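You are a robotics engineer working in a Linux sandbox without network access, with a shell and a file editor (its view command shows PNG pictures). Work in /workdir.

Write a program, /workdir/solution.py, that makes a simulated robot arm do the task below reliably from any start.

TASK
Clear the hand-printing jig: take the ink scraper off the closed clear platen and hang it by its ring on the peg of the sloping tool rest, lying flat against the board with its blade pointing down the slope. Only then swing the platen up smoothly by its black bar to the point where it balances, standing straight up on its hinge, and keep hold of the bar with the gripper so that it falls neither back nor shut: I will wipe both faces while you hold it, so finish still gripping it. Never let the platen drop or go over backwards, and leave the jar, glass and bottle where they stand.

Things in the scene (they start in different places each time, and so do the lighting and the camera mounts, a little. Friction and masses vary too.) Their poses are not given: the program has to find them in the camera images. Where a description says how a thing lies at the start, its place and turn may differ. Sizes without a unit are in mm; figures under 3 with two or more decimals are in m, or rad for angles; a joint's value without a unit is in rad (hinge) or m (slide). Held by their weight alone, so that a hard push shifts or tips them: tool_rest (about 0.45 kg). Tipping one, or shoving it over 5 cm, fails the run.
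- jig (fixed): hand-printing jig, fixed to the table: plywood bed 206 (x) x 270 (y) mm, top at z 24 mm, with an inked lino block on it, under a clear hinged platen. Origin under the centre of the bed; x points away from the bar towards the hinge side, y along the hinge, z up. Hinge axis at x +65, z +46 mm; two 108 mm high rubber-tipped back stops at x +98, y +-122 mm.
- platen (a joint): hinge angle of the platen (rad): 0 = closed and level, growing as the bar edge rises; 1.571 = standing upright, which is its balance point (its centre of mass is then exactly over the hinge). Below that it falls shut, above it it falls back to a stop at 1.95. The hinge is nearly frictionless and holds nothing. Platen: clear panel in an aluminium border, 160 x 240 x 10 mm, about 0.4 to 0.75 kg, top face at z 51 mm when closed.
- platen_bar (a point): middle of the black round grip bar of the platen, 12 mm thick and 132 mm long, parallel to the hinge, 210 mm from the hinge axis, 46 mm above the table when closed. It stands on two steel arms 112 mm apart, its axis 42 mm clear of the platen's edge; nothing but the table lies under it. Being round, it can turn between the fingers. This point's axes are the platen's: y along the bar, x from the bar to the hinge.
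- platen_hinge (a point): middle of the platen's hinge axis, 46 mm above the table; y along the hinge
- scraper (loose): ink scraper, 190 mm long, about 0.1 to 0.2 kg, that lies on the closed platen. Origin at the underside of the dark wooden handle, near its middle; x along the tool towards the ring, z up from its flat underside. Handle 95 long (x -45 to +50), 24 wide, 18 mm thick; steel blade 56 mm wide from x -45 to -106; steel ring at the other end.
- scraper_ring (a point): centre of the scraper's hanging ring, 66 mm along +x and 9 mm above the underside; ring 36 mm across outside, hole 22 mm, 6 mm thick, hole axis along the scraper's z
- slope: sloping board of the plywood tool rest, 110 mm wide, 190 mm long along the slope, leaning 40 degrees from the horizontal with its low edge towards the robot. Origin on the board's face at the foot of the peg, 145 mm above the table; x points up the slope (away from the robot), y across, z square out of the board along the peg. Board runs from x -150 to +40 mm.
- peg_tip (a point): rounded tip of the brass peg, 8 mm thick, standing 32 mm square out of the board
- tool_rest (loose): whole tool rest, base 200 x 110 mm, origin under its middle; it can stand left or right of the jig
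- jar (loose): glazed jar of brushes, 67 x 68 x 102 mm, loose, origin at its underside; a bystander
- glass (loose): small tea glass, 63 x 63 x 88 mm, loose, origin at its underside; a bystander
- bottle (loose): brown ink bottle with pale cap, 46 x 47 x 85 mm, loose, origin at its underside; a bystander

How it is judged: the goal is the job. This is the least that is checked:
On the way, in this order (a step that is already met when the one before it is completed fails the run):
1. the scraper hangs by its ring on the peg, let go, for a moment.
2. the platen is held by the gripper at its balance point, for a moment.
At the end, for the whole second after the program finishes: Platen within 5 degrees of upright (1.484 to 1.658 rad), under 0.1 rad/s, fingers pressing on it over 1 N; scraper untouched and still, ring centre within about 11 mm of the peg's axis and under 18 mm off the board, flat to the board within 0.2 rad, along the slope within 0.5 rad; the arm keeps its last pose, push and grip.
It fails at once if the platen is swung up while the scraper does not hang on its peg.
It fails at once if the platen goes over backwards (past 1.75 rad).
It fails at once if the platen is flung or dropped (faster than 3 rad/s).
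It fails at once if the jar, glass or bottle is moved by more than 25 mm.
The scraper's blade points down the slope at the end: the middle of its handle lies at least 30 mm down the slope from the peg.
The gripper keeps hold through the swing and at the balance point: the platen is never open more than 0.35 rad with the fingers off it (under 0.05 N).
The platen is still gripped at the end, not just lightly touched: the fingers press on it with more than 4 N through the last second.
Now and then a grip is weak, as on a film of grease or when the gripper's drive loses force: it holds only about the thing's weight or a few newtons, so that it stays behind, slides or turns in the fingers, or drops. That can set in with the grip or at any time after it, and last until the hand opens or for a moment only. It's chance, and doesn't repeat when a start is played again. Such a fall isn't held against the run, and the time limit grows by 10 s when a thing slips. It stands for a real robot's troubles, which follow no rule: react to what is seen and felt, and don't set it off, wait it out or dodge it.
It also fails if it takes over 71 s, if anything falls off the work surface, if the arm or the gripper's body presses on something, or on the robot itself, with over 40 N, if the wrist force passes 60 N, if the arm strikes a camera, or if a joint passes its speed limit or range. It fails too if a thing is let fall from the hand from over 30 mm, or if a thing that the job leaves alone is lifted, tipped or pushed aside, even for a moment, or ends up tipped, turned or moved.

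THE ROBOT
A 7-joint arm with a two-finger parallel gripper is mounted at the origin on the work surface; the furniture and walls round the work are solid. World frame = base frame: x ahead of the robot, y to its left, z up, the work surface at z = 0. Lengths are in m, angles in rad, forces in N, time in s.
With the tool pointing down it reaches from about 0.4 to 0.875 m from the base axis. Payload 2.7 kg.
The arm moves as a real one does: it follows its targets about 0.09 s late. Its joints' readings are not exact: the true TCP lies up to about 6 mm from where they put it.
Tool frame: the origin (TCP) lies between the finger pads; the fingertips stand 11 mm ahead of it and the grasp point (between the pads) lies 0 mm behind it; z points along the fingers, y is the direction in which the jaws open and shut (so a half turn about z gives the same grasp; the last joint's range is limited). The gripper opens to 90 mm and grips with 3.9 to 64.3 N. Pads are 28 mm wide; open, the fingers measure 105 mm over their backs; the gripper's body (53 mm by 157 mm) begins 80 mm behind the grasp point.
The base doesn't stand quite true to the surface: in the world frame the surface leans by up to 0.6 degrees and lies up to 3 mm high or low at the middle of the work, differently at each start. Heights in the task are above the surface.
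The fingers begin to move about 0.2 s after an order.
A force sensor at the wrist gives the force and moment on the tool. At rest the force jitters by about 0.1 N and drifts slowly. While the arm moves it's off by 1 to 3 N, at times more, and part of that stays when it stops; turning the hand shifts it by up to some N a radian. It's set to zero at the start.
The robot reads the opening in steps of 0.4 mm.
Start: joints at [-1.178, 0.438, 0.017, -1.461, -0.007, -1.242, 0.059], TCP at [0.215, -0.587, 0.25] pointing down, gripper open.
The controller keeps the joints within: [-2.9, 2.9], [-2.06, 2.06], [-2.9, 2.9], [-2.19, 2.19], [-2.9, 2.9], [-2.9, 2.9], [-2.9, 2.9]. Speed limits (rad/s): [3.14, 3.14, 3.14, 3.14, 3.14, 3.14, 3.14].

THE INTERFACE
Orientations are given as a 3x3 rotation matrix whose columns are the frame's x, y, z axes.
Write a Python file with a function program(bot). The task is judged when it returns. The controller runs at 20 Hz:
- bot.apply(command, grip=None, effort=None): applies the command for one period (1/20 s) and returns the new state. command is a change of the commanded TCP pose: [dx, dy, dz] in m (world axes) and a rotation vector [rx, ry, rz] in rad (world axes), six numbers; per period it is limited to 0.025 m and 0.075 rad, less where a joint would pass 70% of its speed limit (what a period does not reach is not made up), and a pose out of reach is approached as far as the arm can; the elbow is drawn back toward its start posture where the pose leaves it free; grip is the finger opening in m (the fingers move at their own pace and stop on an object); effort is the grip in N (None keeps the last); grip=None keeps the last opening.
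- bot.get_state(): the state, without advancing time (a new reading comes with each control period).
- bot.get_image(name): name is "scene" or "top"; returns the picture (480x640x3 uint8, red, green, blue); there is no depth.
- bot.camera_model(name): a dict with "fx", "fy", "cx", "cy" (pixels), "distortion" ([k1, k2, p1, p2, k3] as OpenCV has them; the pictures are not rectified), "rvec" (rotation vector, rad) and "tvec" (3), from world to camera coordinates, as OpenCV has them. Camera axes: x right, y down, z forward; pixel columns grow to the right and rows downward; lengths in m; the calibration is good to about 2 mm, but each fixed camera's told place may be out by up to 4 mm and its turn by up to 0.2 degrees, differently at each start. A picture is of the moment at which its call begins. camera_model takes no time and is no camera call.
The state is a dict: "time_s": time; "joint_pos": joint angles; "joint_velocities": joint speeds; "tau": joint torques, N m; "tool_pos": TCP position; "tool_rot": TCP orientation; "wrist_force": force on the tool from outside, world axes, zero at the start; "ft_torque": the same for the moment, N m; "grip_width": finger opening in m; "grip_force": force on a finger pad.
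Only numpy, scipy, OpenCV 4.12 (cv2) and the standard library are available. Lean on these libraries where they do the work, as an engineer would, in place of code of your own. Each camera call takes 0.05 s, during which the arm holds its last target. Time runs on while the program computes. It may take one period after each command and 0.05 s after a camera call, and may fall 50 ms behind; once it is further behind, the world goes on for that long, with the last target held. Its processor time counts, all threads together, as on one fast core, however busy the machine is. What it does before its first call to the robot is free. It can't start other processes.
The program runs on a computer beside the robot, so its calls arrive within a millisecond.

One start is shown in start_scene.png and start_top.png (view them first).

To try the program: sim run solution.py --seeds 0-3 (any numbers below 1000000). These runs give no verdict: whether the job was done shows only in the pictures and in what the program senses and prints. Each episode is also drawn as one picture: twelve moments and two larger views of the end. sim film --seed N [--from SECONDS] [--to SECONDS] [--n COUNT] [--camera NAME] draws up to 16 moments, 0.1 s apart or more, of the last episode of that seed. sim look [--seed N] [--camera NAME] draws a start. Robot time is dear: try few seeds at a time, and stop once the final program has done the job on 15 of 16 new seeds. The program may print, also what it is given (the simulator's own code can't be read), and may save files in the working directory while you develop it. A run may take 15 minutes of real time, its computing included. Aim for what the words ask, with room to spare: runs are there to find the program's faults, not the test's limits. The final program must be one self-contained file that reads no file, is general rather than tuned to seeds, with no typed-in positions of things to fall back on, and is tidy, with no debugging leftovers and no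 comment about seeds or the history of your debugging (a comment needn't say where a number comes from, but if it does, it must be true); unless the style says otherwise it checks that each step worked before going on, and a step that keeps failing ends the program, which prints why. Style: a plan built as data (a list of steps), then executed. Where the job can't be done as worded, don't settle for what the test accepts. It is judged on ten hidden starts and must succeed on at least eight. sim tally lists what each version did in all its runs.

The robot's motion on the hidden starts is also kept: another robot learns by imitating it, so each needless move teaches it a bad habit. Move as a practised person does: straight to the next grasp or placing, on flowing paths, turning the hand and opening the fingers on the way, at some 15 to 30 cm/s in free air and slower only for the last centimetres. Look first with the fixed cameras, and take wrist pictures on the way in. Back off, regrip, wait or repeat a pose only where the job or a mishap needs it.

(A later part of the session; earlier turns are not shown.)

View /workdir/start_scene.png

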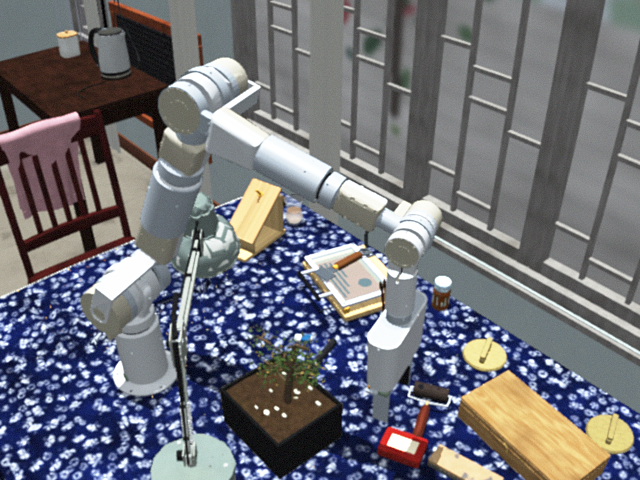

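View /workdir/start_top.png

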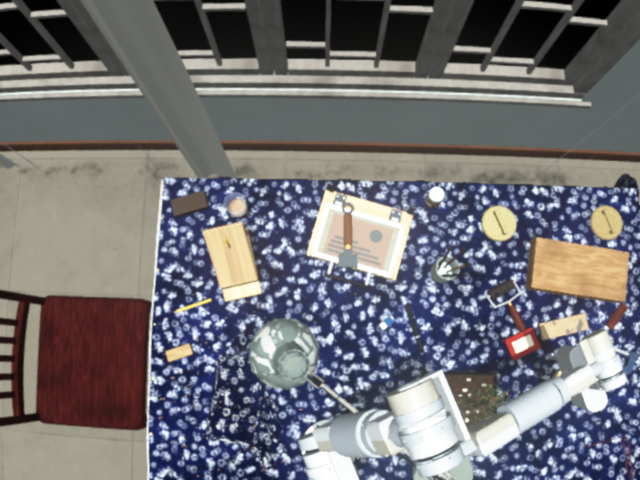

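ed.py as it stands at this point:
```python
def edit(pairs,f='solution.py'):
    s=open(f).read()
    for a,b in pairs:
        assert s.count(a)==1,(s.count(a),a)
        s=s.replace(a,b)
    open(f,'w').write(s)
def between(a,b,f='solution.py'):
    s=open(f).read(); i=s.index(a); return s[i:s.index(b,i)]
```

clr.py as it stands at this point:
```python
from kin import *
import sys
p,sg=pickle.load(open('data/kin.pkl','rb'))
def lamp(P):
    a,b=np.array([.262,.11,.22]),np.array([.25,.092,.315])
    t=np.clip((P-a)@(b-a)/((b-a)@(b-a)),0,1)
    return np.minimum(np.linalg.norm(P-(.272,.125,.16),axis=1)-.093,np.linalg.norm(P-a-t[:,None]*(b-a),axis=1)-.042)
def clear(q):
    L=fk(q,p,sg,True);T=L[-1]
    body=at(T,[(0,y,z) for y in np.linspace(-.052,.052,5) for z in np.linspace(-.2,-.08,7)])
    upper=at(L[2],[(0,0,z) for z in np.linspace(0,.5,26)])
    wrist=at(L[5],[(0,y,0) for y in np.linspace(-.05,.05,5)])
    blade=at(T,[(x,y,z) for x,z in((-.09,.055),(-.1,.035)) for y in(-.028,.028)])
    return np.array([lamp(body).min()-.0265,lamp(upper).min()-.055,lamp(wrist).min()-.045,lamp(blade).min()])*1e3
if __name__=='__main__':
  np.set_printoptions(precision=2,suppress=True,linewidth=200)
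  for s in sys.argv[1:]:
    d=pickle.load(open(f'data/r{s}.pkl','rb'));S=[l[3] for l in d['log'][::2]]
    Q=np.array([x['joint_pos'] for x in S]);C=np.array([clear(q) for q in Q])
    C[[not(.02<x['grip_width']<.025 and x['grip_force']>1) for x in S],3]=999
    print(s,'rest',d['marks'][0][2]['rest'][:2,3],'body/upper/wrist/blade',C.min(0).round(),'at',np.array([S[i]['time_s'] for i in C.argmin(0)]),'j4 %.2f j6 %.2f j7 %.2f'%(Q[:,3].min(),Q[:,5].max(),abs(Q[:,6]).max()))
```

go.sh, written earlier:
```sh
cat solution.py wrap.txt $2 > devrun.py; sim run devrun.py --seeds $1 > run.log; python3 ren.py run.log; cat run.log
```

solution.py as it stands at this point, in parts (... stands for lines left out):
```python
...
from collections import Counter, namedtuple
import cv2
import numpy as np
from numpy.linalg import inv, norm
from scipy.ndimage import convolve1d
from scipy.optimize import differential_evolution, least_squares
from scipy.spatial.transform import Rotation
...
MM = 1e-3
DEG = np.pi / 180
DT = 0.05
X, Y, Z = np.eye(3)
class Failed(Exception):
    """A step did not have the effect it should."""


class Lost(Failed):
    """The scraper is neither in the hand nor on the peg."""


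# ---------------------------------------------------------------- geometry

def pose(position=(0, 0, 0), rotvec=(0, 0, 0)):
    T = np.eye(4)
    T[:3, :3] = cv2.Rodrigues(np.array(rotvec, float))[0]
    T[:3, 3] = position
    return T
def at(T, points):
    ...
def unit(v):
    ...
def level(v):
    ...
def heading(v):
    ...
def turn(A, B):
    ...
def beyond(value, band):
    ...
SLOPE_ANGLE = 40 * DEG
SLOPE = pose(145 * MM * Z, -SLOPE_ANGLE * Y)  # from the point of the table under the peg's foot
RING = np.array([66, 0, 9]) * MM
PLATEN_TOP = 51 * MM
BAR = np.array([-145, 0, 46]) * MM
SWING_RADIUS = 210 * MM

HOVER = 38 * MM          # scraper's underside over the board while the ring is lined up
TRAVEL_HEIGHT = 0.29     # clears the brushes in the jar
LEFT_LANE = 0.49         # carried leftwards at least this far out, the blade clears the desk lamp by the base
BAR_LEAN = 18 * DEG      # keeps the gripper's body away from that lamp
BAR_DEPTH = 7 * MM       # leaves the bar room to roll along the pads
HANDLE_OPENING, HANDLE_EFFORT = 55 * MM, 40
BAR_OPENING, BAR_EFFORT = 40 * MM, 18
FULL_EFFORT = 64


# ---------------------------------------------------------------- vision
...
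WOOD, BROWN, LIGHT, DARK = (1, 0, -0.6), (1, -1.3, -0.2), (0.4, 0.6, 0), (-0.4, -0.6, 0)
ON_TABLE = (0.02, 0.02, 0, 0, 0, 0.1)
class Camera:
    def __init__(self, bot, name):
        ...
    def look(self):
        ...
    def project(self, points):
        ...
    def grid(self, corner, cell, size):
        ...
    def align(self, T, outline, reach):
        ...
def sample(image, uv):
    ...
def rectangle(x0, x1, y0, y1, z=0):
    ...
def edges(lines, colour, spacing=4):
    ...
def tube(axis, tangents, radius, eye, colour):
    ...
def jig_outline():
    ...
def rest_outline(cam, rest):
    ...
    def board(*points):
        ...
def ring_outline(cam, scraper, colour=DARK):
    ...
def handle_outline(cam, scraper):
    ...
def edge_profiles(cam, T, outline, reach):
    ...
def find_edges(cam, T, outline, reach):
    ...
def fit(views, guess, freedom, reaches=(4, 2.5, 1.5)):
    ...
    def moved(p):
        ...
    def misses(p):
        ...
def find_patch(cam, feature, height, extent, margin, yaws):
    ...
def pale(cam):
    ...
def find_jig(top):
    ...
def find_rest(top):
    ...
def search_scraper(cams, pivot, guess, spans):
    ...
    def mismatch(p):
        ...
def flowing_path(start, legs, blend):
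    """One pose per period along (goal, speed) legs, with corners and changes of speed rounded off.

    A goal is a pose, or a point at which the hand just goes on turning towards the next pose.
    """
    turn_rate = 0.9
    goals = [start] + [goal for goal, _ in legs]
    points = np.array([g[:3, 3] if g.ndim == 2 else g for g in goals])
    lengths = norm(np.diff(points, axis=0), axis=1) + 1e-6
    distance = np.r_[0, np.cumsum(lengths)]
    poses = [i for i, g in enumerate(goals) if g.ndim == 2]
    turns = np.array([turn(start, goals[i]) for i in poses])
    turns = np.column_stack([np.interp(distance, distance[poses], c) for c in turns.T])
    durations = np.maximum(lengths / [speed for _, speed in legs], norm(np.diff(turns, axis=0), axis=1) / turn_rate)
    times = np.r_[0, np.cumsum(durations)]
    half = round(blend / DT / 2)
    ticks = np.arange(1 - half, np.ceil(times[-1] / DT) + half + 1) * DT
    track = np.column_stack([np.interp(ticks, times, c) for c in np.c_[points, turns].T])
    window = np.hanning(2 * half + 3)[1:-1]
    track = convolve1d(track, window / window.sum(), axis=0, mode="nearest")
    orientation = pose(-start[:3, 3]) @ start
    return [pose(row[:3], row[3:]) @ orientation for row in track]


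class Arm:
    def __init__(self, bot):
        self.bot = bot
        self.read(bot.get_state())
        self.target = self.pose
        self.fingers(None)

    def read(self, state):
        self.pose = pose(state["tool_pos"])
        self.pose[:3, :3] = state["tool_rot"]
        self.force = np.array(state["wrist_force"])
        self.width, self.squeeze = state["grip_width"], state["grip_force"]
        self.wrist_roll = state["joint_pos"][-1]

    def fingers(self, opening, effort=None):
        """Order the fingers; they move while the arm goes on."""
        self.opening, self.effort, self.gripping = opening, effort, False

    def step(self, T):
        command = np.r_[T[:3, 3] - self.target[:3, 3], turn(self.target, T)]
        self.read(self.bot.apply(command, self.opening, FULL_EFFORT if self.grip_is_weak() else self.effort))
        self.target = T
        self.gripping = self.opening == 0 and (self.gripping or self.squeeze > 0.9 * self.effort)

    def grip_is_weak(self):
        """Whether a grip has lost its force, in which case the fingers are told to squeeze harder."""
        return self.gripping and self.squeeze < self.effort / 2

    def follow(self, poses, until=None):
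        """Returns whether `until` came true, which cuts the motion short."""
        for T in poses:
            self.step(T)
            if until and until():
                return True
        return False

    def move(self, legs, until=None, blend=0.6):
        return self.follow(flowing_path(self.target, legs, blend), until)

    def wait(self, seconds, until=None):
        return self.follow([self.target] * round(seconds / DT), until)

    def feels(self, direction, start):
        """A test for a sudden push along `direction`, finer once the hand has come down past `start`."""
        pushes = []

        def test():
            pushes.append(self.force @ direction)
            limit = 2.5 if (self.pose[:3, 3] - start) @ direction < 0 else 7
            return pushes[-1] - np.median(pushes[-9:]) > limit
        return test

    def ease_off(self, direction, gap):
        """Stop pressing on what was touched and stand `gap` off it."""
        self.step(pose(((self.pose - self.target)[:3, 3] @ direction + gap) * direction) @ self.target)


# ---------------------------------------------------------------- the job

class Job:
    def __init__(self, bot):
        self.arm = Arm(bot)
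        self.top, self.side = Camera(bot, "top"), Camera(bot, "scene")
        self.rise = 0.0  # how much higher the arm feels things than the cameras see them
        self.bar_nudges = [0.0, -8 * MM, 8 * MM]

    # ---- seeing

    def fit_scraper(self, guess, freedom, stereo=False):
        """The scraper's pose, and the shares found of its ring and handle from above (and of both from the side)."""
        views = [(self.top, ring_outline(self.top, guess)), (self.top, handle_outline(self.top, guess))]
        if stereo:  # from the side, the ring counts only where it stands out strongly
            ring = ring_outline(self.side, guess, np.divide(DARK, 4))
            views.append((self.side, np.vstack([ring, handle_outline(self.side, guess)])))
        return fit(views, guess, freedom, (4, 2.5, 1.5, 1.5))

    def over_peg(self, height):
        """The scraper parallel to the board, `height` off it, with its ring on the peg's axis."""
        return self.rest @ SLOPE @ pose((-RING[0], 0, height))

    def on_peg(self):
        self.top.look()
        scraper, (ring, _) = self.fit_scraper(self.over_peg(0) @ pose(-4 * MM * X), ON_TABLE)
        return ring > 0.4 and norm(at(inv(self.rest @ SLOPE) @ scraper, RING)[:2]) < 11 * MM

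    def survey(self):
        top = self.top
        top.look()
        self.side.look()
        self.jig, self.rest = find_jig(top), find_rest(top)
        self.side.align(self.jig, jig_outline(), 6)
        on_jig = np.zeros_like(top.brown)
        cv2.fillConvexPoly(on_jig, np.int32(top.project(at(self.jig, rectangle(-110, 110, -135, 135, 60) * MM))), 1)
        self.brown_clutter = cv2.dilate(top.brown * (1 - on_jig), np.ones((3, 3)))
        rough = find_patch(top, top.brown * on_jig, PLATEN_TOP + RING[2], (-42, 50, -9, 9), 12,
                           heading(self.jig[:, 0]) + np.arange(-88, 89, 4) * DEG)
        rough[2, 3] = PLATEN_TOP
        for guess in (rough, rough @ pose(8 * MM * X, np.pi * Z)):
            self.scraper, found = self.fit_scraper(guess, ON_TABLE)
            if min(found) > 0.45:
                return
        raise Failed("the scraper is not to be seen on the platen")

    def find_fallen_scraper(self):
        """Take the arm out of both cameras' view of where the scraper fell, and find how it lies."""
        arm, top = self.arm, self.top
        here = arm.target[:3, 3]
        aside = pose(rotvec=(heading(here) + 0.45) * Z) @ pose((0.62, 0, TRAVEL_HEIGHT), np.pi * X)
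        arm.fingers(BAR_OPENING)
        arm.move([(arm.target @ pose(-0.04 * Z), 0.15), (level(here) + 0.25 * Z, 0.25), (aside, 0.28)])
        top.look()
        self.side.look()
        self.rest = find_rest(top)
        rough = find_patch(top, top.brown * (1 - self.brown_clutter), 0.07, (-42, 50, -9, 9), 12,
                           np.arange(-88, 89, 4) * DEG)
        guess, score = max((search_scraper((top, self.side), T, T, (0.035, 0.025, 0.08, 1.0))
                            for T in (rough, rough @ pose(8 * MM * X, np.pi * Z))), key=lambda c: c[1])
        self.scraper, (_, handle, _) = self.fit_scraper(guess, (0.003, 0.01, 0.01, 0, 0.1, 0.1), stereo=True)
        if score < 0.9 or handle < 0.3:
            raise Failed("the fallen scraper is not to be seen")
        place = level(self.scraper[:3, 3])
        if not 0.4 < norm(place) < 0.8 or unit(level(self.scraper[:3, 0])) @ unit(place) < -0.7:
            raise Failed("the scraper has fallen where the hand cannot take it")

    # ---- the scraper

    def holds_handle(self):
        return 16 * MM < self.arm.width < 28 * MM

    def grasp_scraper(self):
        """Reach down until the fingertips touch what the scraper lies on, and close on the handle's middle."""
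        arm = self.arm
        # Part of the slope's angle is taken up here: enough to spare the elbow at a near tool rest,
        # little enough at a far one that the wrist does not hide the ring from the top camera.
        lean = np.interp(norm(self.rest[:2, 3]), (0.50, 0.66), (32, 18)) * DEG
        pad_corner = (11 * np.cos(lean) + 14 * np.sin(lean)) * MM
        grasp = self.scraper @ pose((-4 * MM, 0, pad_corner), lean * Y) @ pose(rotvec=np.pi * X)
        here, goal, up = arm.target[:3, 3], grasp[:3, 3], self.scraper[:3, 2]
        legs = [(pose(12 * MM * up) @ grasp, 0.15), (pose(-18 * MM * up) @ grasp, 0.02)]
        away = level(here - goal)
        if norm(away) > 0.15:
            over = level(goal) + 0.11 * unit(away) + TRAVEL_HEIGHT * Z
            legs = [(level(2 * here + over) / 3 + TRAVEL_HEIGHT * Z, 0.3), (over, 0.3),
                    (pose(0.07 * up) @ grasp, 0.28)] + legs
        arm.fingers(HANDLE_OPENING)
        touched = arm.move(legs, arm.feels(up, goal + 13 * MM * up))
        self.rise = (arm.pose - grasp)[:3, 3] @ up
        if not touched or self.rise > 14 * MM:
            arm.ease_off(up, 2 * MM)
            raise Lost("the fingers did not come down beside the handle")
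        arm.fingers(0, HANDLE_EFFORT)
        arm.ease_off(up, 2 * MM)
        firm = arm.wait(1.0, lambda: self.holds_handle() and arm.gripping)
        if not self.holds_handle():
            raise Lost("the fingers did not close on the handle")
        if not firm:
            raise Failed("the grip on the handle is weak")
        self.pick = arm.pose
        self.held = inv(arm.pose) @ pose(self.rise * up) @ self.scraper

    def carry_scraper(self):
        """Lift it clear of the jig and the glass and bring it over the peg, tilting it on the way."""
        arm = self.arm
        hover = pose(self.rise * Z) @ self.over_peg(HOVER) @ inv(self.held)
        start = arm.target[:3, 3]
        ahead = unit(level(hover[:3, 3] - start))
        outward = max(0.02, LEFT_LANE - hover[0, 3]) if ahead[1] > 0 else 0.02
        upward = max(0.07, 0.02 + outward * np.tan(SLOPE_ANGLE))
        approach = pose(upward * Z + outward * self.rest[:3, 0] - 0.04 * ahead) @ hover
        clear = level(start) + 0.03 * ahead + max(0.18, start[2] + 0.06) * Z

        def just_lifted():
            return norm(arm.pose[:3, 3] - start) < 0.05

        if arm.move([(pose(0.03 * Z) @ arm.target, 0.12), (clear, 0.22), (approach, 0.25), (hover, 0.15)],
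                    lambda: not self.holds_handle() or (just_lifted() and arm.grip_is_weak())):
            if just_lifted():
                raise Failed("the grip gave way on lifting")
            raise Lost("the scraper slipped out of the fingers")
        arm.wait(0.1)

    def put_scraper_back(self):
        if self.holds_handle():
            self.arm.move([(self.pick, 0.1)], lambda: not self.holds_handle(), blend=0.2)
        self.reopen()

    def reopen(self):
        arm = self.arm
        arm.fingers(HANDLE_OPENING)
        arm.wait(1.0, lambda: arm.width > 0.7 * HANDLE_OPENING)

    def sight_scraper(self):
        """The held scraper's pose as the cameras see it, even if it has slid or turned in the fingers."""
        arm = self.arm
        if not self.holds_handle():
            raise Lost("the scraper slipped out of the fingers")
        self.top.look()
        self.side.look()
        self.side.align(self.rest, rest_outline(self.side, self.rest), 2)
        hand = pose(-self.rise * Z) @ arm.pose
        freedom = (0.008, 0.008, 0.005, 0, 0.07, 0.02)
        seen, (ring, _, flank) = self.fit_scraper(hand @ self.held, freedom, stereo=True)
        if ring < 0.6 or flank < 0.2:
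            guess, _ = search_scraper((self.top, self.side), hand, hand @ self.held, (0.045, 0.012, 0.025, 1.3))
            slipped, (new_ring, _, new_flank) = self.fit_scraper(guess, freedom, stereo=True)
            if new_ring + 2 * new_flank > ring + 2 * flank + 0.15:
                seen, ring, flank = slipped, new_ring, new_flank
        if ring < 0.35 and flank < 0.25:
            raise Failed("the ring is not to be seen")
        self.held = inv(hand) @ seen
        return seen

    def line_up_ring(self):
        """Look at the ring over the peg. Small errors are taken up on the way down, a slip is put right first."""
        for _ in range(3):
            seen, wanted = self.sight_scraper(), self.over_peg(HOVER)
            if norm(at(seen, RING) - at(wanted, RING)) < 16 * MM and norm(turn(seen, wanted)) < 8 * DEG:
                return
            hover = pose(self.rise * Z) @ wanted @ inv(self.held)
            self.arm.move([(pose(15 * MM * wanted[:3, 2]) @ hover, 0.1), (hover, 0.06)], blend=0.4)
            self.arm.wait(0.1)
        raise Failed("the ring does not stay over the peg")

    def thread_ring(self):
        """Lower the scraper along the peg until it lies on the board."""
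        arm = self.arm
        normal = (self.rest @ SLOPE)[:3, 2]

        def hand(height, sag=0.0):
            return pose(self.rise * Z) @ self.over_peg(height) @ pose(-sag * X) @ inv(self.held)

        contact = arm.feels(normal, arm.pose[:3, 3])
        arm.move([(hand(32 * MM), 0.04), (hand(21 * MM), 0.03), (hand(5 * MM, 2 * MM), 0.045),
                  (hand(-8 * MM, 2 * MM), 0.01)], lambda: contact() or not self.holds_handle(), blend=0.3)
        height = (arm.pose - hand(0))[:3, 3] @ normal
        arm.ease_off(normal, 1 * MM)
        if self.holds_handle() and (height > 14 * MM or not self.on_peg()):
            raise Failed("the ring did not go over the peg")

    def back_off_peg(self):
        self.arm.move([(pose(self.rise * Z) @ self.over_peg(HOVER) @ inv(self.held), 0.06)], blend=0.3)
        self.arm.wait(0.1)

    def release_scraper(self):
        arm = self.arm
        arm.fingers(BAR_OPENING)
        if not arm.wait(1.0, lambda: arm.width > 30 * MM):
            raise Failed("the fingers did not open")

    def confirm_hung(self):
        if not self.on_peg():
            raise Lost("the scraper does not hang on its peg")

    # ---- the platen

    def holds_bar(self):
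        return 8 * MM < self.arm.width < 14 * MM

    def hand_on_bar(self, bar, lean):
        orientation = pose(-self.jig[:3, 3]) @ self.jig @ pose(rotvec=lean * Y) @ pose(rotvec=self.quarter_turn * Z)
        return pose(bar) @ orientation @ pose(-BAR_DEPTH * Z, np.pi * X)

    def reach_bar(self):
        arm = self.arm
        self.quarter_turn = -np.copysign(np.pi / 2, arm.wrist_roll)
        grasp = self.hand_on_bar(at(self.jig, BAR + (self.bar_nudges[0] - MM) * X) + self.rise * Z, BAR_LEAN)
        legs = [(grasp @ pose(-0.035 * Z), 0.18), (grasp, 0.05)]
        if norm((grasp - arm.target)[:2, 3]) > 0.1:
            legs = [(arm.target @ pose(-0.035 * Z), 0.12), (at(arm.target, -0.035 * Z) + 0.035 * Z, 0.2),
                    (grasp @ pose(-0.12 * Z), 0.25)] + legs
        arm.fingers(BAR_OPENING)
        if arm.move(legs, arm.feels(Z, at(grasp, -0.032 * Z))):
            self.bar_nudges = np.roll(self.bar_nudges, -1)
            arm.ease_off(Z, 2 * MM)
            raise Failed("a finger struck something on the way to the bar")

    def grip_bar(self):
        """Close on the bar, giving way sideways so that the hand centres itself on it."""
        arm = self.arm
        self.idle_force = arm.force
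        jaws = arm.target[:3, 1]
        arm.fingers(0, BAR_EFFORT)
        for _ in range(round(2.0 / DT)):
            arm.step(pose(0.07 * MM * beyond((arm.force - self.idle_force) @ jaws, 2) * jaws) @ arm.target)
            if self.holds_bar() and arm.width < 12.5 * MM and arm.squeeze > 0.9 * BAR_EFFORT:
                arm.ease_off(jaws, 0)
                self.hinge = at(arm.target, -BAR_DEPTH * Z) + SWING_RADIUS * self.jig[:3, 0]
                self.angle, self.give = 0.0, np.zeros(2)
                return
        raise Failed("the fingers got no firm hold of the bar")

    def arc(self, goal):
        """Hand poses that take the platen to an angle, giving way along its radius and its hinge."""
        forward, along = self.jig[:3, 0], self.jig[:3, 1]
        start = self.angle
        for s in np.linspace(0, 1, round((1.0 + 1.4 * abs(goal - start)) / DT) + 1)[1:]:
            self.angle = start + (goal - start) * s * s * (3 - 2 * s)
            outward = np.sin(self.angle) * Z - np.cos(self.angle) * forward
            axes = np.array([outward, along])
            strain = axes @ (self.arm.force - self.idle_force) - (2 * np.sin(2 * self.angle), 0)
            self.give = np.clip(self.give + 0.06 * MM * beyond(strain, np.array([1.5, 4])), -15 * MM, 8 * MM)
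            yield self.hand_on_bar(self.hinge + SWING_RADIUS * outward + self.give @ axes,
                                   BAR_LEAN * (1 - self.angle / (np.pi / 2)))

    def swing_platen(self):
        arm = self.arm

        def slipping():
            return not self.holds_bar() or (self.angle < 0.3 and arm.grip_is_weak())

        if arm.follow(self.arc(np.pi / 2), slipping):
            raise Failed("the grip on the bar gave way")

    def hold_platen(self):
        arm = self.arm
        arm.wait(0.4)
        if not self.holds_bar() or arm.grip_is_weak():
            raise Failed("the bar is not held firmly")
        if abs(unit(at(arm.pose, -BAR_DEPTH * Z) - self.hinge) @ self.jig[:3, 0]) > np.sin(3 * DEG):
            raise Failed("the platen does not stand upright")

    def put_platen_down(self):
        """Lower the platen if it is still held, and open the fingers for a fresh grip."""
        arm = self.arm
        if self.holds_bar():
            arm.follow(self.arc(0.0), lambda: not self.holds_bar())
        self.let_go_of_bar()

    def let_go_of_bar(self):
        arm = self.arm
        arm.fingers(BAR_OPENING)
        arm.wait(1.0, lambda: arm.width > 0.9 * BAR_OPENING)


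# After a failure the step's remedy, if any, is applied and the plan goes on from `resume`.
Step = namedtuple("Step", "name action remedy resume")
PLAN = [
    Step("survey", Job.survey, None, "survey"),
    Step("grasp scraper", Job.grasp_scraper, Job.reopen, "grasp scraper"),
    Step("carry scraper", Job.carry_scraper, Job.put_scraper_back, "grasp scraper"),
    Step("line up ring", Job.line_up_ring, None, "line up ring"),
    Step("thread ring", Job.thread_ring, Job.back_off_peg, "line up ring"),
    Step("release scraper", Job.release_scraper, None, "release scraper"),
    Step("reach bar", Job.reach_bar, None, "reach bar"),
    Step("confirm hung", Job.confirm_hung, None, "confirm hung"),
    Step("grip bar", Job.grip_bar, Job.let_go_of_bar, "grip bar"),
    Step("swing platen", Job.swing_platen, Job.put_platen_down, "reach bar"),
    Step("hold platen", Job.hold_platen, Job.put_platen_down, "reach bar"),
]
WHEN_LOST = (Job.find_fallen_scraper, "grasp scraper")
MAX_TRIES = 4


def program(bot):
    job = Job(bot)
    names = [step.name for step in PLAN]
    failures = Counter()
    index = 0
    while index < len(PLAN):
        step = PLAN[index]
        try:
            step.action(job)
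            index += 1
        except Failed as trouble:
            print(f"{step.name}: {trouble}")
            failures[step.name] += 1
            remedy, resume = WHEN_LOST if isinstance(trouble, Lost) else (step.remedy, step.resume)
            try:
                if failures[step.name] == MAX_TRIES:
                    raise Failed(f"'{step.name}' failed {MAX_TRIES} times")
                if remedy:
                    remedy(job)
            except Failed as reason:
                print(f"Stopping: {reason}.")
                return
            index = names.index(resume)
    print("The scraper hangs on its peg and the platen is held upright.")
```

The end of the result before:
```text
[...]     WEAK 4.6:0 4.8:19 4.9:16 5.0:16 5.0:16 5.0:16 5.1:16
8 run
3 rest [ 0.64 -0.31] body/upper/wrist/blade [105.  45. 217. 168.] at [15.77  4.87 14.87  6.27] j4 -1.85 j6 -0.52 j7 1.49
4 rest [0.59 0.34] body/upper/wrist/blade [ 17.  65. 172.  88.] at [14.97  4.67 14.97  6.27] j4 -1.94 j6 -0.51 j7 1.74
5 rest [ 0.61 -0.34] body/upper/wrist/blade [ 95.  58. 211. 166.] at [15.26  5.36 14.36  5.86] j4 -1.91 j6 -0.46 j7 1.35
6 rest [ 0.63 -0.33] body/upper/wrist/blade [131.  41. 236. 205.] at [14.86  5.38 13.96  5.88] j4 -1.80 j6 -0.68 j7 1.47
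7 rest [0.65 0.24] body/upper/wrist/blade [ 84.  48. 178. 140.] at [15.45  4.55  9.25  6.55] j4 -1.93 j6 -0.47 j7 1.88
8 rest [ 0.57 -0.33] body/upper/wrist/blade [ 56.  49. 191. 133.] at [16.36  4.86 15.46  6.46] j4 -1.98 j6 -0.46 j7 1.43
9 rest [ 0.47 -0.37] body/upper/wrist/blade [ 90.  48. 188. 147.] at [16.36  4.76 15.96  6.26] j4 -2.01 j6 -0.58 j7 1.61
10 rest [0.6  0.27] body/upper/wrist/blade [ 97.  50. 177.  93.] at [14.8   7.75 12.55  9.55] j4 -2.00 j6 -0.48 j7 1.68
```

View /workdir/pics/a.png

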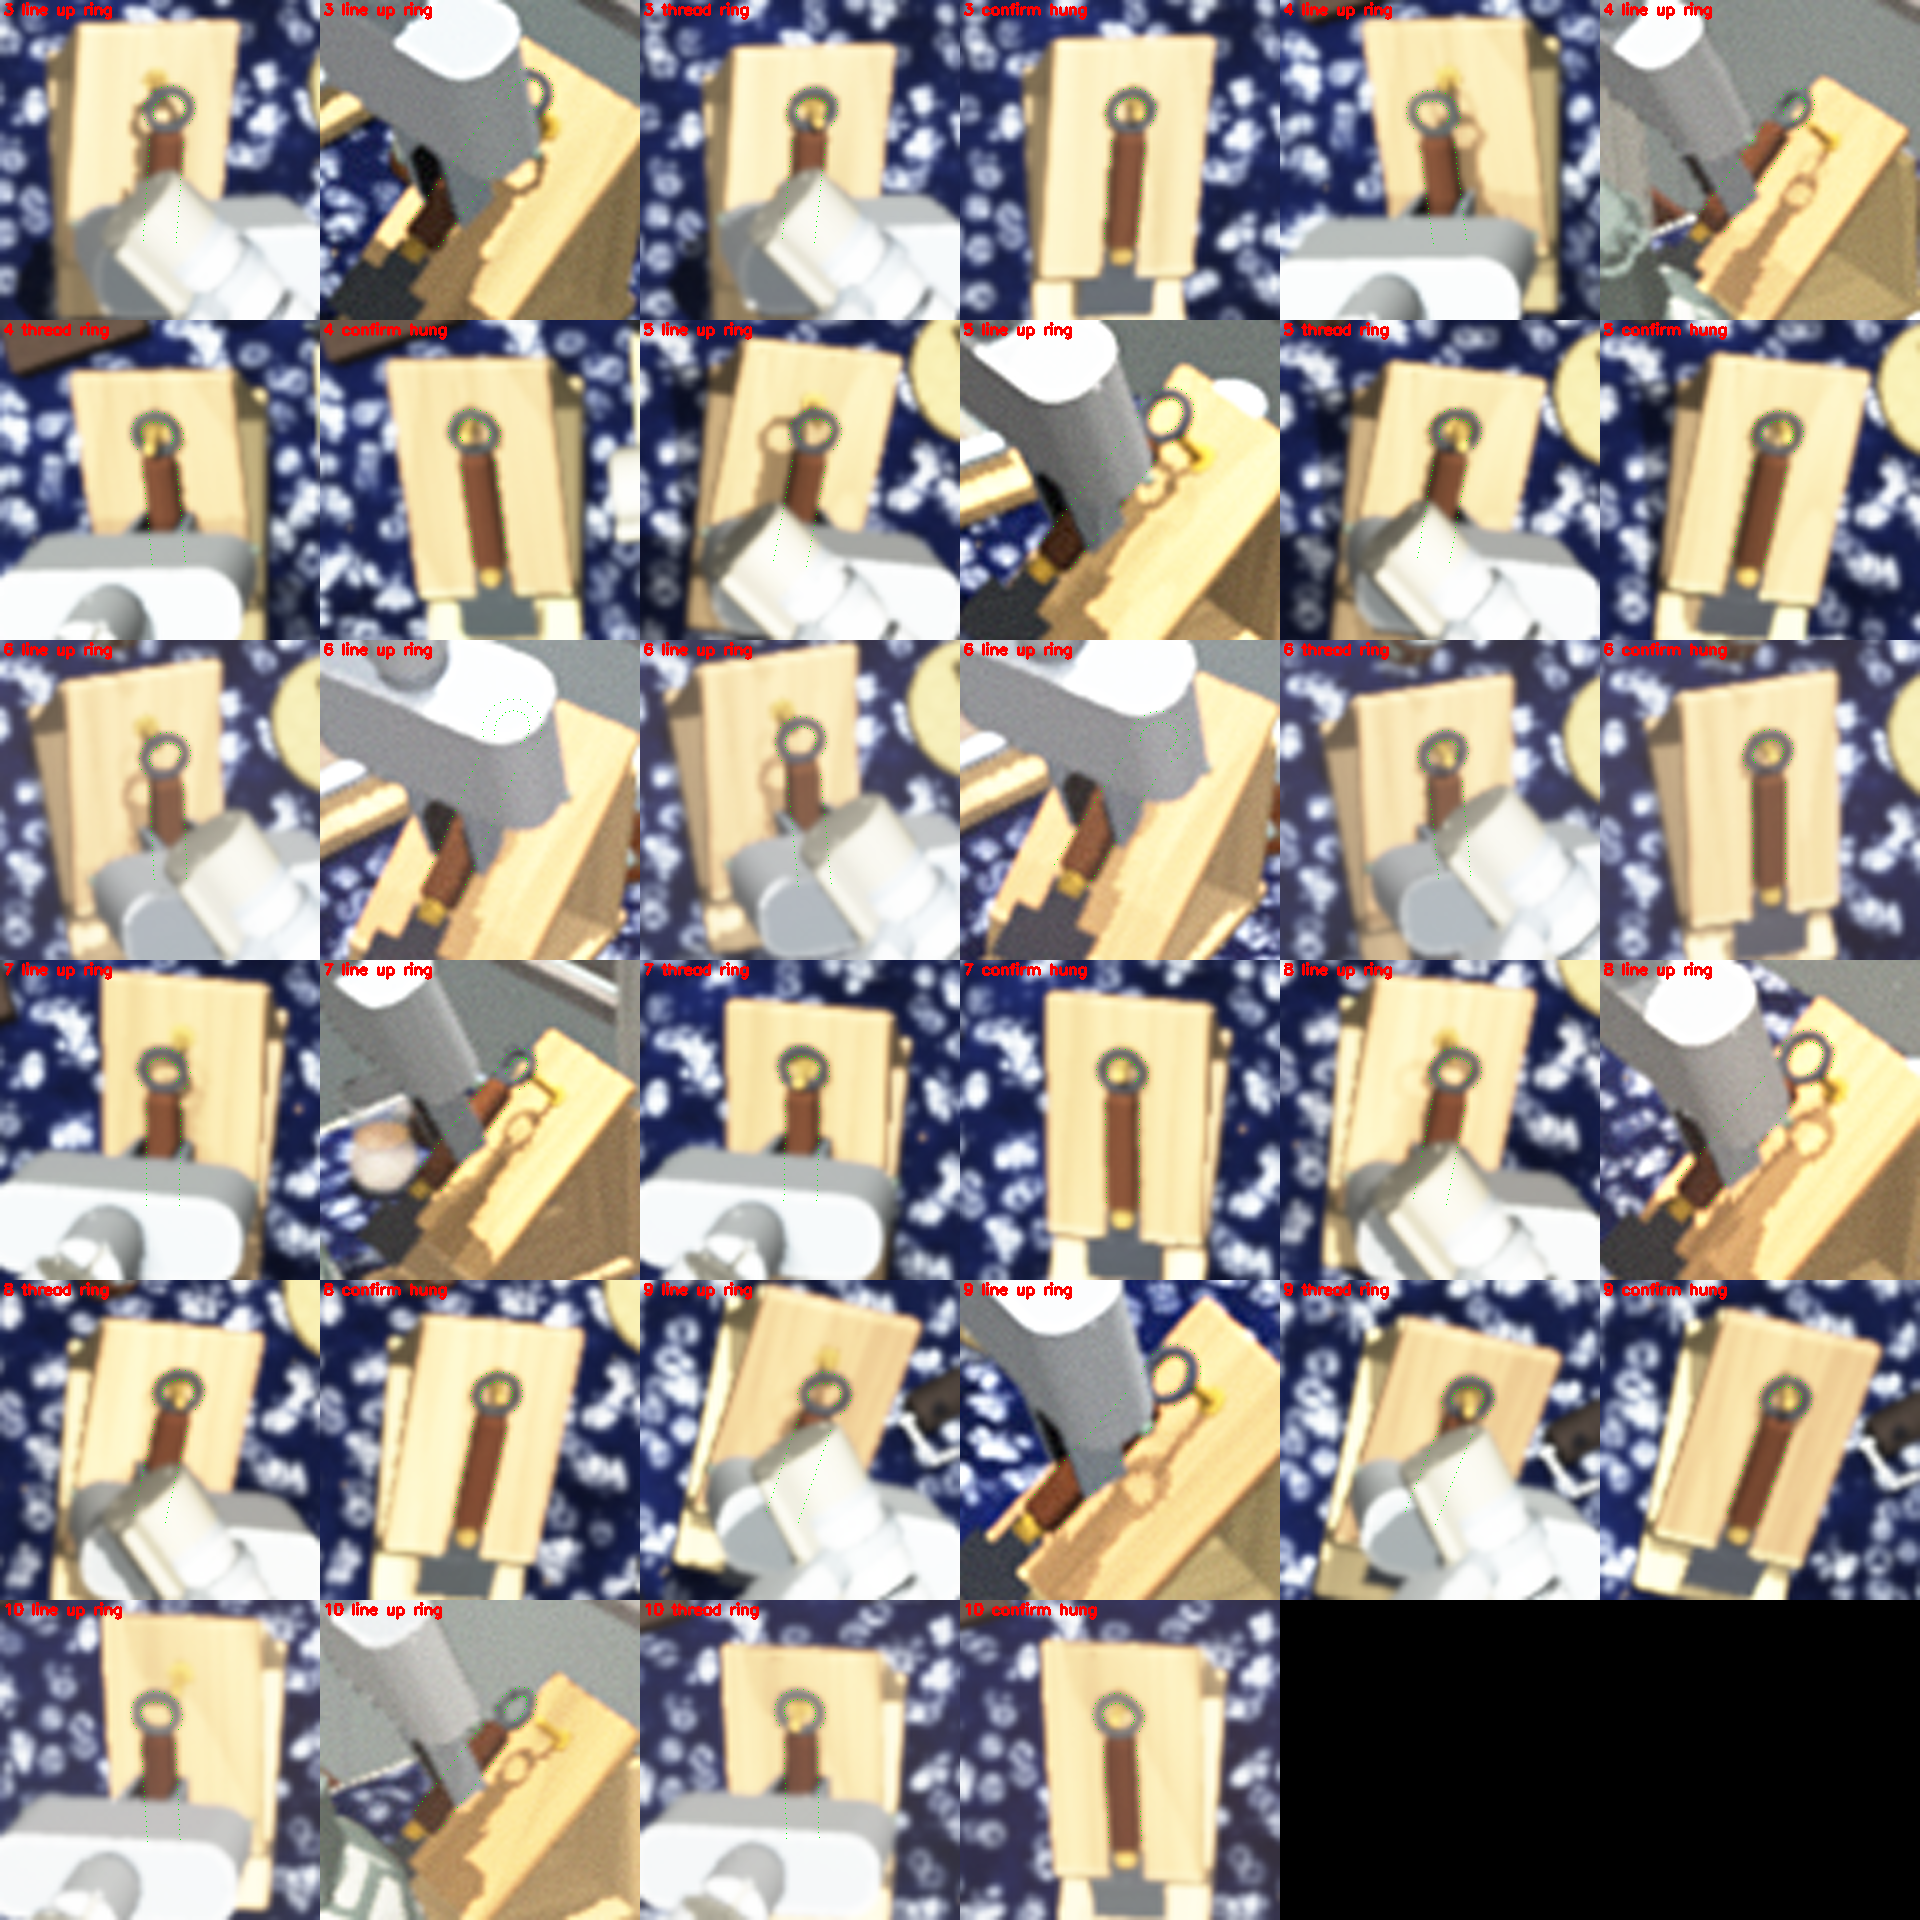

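```bash
cd /workdir; cp solution.py v2.py; python3 - <<'E'
from ed import *
edit([
('''# ---------------------------------------------------------------- geometry''','''class Askew(Failed):
    """The scraper has slipped too far in the fingers to be hung."""


# ---------------------------------------------------------------- geometry'''),
("HOVER = 38 * MM","HOVER = 40 * MM"),("BAR_DEPTH = 7 * MM","BAR_DEPTH = 5 * MM"),
("        self.rise = 0.0  # how","        self.rise = None  # how"),
("self.bar_nudges = [0.0, -8 * MM, 8 * MM]","self.bar_aims = np.array([-2, -10, 6]) * MM  # across the bar; the next is tried if a finger strikes"),
("(self.bar_nudges[0] - MM) * X","self.bar_aims[0] * X"),
("self.bar_nudges = np.roll(self.bar_nudges, -1)","self.bar_aims = np.roll(self.bar_aims, -1)"),
('''    def grasp_scraper(self):
        """Reach down until the fingertips touch what the scraper lies on, and close on the handle's middle."""''','''    def reach_scraper(self):
        """Reach down astride the handle's middle until the fingertips touch what it lies on."""'''),
(between("        legs = [(pose(12 * MM * up)","        away ="),'''        first_touch = self.rise is None
        lowest = -18 * MM if first_touch else self.rise - 5 * MM
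        legs = [(pose(10 * MM * up) @ grasp, 0.15), (pose(lowest * up) @ grasp, 0.02)]
'''),
(between("        self.rise = (arm.pose - grasp)","        firm ="),'''        height = (arm.pose - grasp)[:3, 3] @ up
        arm.ease_off(up, 2 * MM)
        if height > 11 * MM or (first_touch and not touched):
            raise Lost("the fingers did not come down beside the handle")
        if first_touch:
            self.rise = height

    def grip_scraper(self):
        arm = self.arm
        arm.fingers(0, HANDLE_EFFORT)
'''),
("        self.pick = arm.pose\n","        self.pick = arm.target\n"),
("pose(self.rise * up) @ self.scraper","pose(self.rise * Z) @ self.scraper"),
('''    def reach_scraper(self):''','''    def hand_for(self, scraper):
        """The hand pose that puts the held scraper at a pose as the cameras see it."""
        return pose(self.rise * Z) @ scraper @ inv(self.held)

    def reach_scraper(self):'''),
("        hover = pose(self.rise * Z) @ self.over_peg(HOVER) @ inv(self.held)\n        start","        hover, above = self.hand_for(self.over_peg(HOVER)), self.hand_for(self.over_peg(HOVER + 0.02))\n        start"),
("max(0.02, LEFT_LANE - hover[0, 3]) if ahead[1] > 0 else 0.02","max(0, LEFT_LANE - hover[0, 3]) if hover[1, 3] > 0.2 > start[1] else 0"),
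("max(0.07, 0.02 + outward","max(0.07, 0.03 + outward"),
(between("        if arm.move([(pose(0.03 * Z) @ arm.target","            if just_lifted"),'''        legs = [(pose(0.03 * Z) @ arm.target, 0.12), (clear, 0.22), (approach, 0.25), (above, 0.2), (hover, 0.1)]
        if arm.move(legs, lambda: not self.holds_handle() or (just_lifted() and arm.grip_is_weak())):
'''),
(between("    def put_scraper_back","    def sight_scraper"),'''    def return_to_pick(self):
        """Go back down, with the scraper or after it, and open the fingers for a fresh grip."""
        legs = [(self.pick, 0.1)]
        empty = not self.holds_handle() or self.arm.move(legs, lambda: not self.holds_handle(), blend=0.2)
        self.let_go()
        if empty:
            self.arm.move(legs, self.arm.feels(Z, self.pick[:3, 3]), blend=0.4)

    def lay_scraper_down(self):
        """Put a scraper that sits badly in the hand back on the platen, and see how it lies."""
        arm = self.arm
        down = self.hand_for(self.jig @ pose(PLATEN_TOP * Z - 5 * MM * X))
        here = arm.target[:3, 3]
        lane = np.array([max(here[0], LEFT_LANE), here[1], TRAVEL_HEIGHT - 0.03])
        arm.move([(pose(0.05 * Z) @ arm.target, 0.15), (lane, 0.25), (pose(0.13 * Z) @ down, 0.25),
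                  (pose(0.03 * Z) @ down, 0.18), (pose(-0.01 * Z) @ down, 0.025)], arm.feels(Z, down[:3, 3] + 0.03 * Z))
        arm.ease_off(Z, 1 * MM)
        self.let_go()
        self.find_fallen_scraper()

    def let_go(self):
        arm = self.arm
        arm.fingers(BAR_OPENING)
        if not arm.wait(1.5, lambda: arm.width > 0.8 * BAR_OPENING):
            raise Failed("the fingers did not open")

'''),
('raise Failed("the ring is not to be seen")','raise Askew("the ring is not to be seen")'),
(between("        for _ in range(3):\n            seen","    def thread_ring"),'''        planned, wanted = self.arm.target, self.over_peg(HOVER)
        for _ in range(3):
            seen = self.sight_scraper()
            if norm(at(seen, RING) - at(wanted, RING)) < 16 * MM and norm(turn(seen, wanted)) < 8 * DEG:
                return
            hover = self.hand_for(wanted)
            if not -12 * DEG < turn(planned, hover) @ wanted[:3, 1] < 20 * DEG:
                break
            self.arm.move([(pose(15 * MM * wanted[:3, 2]) @ hover, 0.1), (hover, 0.06)], blend=0.4)
            self.arm.wait(0.1)
        raise Askew("the scraper has turned in the fingers")

'''),
("return pose(self.rise * Z) @ self.over_peg(height) @ pose(-sag * X) @ inv(self.held)","return self.hand_for(self.over_peg(height) @ pose(-sag * X))"),
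(between("        if self.holds_handle() and (height > 14","    def confirm_hung"),'''        if not self.holds_handle():
            self.confirm_hung()
        elif height > 14 * MM or not self.on_peg():
            raise Failed("the ring did not go over the peg")

    def back_off_peg(self):
        self.arm.move([(self.hand_for(self.over_peg(HOVER)), 0.06)], blend=0.3)
        self.arm.wait(0.1)

'''),
(between("        arm.fingers(0, BAR_EFFORT)\n","                self.hinge ="),'''        arm.fingers(0, BAR_EFFORT / 3)
        for _ in range(round(2.5 / DT)):
            arm.step(pose(0.1 * MM * beyond((arm.force - self.idle_force) @ jaws, 2) * jaws) @ arm.target)
            if arm.width < 12.5 * MM and arm.effort < BAR_EFFORT:
                arm.fingers(0, BAR_EFFORT)
                arm.ease_off(jaws, 0)
                if not arm.wait(0.6, lambda: arm.gripping and self.holds_bar()):
                    break
'''),
(between("        self.let_go_of_bar()","# After a failure"),"        self.let_go()\n\n\n"),
("self.squeeze < self.effort / 2","self.squeeze < 0.75 * self.effort"),
("if not self.holds_bar() or arm.grip_is_weak():","if not self.holds_bar() or arm.squeeze < BAR_EFFORT / 3:"),
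(between('    Step("grasp scraper"','    Step("line up'),'''    Step("reach scraper", Job.reach_scraper, None, "reach scraper"),
    Step("grip scraper", Job.grip_scraper, Job.let_go, "grip scraper"),
    Step("carry scraper", Job.carry_scraper, Job.return_to_pick, "grip scraper"),
'''),
("Job.release_scraper","Job.let_go"),("Job.let_go_of_bar","Job.let_go"),
('WHEN_LOST = (Job.find_fallen_scraper, "grasp scraper")','''# These mishaps have their own remedy and place to resume, whichever step they befall.
MISHAPS = {Lost: (Job.find_fallen_scraper, "reach scraper"), Askew: (Job.lay_scraper_down, "reach scraper")}'''),
("WHEN_LOST if isinstance(trouble, Lost) else (step.remedy, step.resume)","MISHAPS.get(type(trouble), (step.remedy, step.resume))"),
])
edit([("name=='grasp scraper'","name=='grip scraper'")],'wrap.txt')
E
bash go.sh 24-31; python3 clr.py 24 25 26 27 28 29 30 31
```

```text
seed 24: ran (20.4 s, 0.2 s of it while the program computed)
  peaks : {'wrist_N': 14.09, 'joint_speed': 0.38}
    c094b575
    The scraper hangs on its peg and the platen is held upright.
    [[100  95]] | survey@0.0 F0 | reach@4.5 F14 | grip@5.0 F8 rise -3.6 | carry@8.1 F12 | [[85 52 56] [ 5.6  9.9 50.4] [-0.   1.   0.3]] | line@8.1 F0 | [[97 30] [-3.   1.1  9. ] [-0.  -0.   0.8]] | thread@10.3 F3 ring [-1.3 -0.5  6.8] | release@10.8 F1 | reach@14.8 F4 | [[100  35] [-8.3  1.5  9. ] [-0.  -0.  -0.7]] | confirm@14.8 F0 | grip@15.4 F10 hinge [ 0.4  0.  -4.4] | swing@18.6 F12 | hold@19.0 F2 give [-1.6 -0.8] F [-0.9 -4.3  6.5] g 18
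seed 25: ran (2.61 s, 0.81 s of it while the program computed)
  peaks : {'wrist_N': 0.02, 'joint_speed': 0.0}
    02818183
    survey: the scraper is not to be seen on the platen
    survey: the scraper is not to be seen on the platen
    survey: the scraper is not to be seen on the platen
    survey: the scraper is not to be seen on the platen
    Stopping: 'survey' failed 4 times.
    [[100   0]] | [[7 0]] | survey@0.0 F0 | [[100   0]] | [[10  0]] | survey@0.0 F0 | [[100   0]] | [[7 0]] | survey@0.0 F0 | [[100   0]] | [[27  0]] | survey@0.0 F0
seed 26: ran (20.17 s, 0.22 s of it while the program computed)
  peaks : {'wrist_N': 17.61, 'joint_speed': 0.21}
    904ce63a
    The scraper hangs on its peg and the platen is held upright.
    [[100  95]] | survey@0.0 F0 | reach@4.3 F13 | grip@4.8 F6 rise -5.9 | carry@8.2 F10 | [[92 40 33] [ 2.4  2.8 53.3] [-0.1 -2.4  0.1]] | line@8.2 F0 | [[100  35] [-1.3 -1.1  9. ] [-0.   0.  -0.3]] | thread@10.2 F5 ring [-1.1 -0.2  7.6] | release@10.6 F3 | reach@14.5 F3 | [[100  97] [-5.1 -0.8  9. ] [ 0.   0.  -0.3]] | confirm@14.5 F0 | grip@15.2 F11 hinge [ 1.2  0.  -7. ] | swing@18.4 F14 | hold@18.8 F5 give [-10.3   0. ] F [-0.7  2.8  7.9] g 18
seed 27: ran (19.57 s, 0.22 s of it while the program computed)
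  peaks : {'wrist_N': 12.03, 'joint_speed': 0.3}
    6cc072eb
    The scraper hangs on its peg and the platen is held upright.
    [[100 100]] | survey@0.0 F0 | reach@4.4 F12 | grip@4.9 F8 rise -1.8 | carry@7.8 F9 | [[100  47  38] [-3.9  2.  47.9] [-0.1 -1.1  0.3]] | line@7.8 F0 | [[100  45] [-2.   0.2  9. ] [ 0.  -0.   0.4]] | thread@9.8 F7 ring [-1.  -0.2  8.2] | release@10.2 F6 | reach@13.9 F2 | [[87 85] [-7.7  0.4  9. ] [0. 0. 1.]] | confirm@13.9 F0 | grip@14.6 F15 hinge [-4.8 -0.  -0.9] | swing@17.8 F11 | hold@18.2 F6 give [-3.6 -1.6] F [-1.3 -4.8  6.5] g 18
seed 28: ran (20.25 s, 0.2 s of it while the program computed)
  peaks : {'wrist_N': 11.1, 'joint_speed': 0.42}
    21047379
    The scraper hangs on its peg and the platen is held upright.
    [[100 100]] | survey@0.0 F0 | reach@4.6 F11 | grip@5.2 F13 rise -1.1 | carry@7.8 F3 | [[87 42 35] [-7.5  8.1 45.6] [-0.2  0.2  0.1]] | line@7.8 F0 | [[95 40] [-1.4 -0.6  9. ] [ 0. -0.  0.]] | thread@10.2 F6 ring [-1.2 -0.3  5. ] | release@10.6 F4 | reach@14.6 F4 | [[90 95] [-8.6 -0.4  9. ] [0.  0.  0.6]] | confirm@14.6 F0 | grip@15.2 F5 hinge [-3.3 -0.  -0.7] | swing@18.4 F14 | hold@18.9 F6 give [ 3.3 -0.5] F [-0.2 -4.7  7.9] g 18
seed 29: ran (20.64 s, 0.19 s of it while the program computed)
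  peaks : {'wrist_N': 16.16, 'joint_speed': 0.24}
    678ab421
    The scraper hangs on its peg and the platen is held upright.
    [[87 97]] | survey@0.0 F0 | reach@4.5 F12 | grip@5.1 F13 rise -3.4 | carry@8.2 F4 | [[85 40 35] [-1.8  3.3 51. ] [-0.1 -1.4 -0.1]] | line@8.2 F0 | [[100  42] [ 2.8 -1.1  9. ] [-0.  -0.   0.8]] | thread@10.6 F6 ring [-1.2 -0.3  3.6] | release@11.0 F6 | reach@15.0 F4 | [[100  77] [-5.5 -0.5  9. ] [ 0.  -0.   0.9]] | confirm@15.0 F0 | grip@15.6 F11 hinge [ 0.6  0.  -4.3] | swing@18.8 F14 | hold@19.2 F8 give [-9.1  0.6] F [-0.8  3.2 11.9] g 18
seed 30: ran (20.8 s, 0.2 s of it while the program computed)
  peaks : {'wrist_N': 22.16, 'joint_speed': 0.36}
    5e47c541
    The scraper hangs on its peg and the platen is held upright.
    [[100  97]] | survey@0.0 F0 | reach@4.8 F14 | grip@5.3 F6 rise -5.1 | carry@8.9 F13 | [[100  45  27] [ 2.4 -1.1 49.4] [-0.   0.5  1.1]] | line@8.9 F0 | [[97 52] [-1.4 -0.5  9. ] [0.  0.  0.9]] | thread@10.8 F8 ring [-1.1 -0.2  9.4] | release@11.2 F5 | reach@15.2 F6 | [[ 97 100] [-6.2 -1.3  9. ] [ 0.  -0.   0.4]] | confirm@15.2 F0 | grip@15.8 F11 hinge [ 1.5 -0.  -6.3] | swing@19.0 F21 | hold@19.4 F1 give [-9.4 -0.8] F [-1.4 -0.3  4.4] g 18
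seed 31: ran (19.99 s, 0.19 s of it while the program computed)
  peaks : {'wrist_N': 13.26, 'joint_speed': 0.21}
    a53c05db
    The scraper hangs on its peg and the platen is held upright.
    [[92 95]] | survey@0.0 F0 | reach@4.0 F12 | grip@4.6 F7 rise -3.5 | carry@7.8 F12 | [[100  37  26] [-2.5  6.1 44.8] [-0.1  0.9  0.7]] | line@7.8 F0 | [[70 40] [-3.7  1.   9. ] [0.  0.  0.9]] | thread@9.5 F6 ring [-1.3 -0.4 10.7] | release@9.9 F3 | reach@14.2 F3 | [[62 65] [-8.9  0.6  9. ] [-0.   0.  -0.4]] | confirm@14.2 F0 | grip@15.0 F15 hinge [-8.1  0.  -1.5] | swing@18.2 F14 | hold@18.6 F4 give [ 0.7 -0.4] F [-1.3 -4.5  6.7] g 18
8 run
24 rest [ 0.53 -0.36] body/upper/wrist/blade [153.  41. 238. 194.] at [15.15  5.35 15.15  6.05] j4 -1.95 j6 -0.55 j7 1.60
Traceback (most recent call last):
  File "/workdir/clr.py", line 20, in <module>
    C[[not(.02<x['grip_width']<.025 and x['grip_force']>1) for x in S],3]=999
    ~^^^^^^^^^^^^^^^^^^^^^^^^^^^^^^^^^^^^^^^^^^^^^^^^^^^^^^^^^^^^^^^^^^^^
IndexError: too many indices for array: array is 1-dimensional, but 2 were indexed
```

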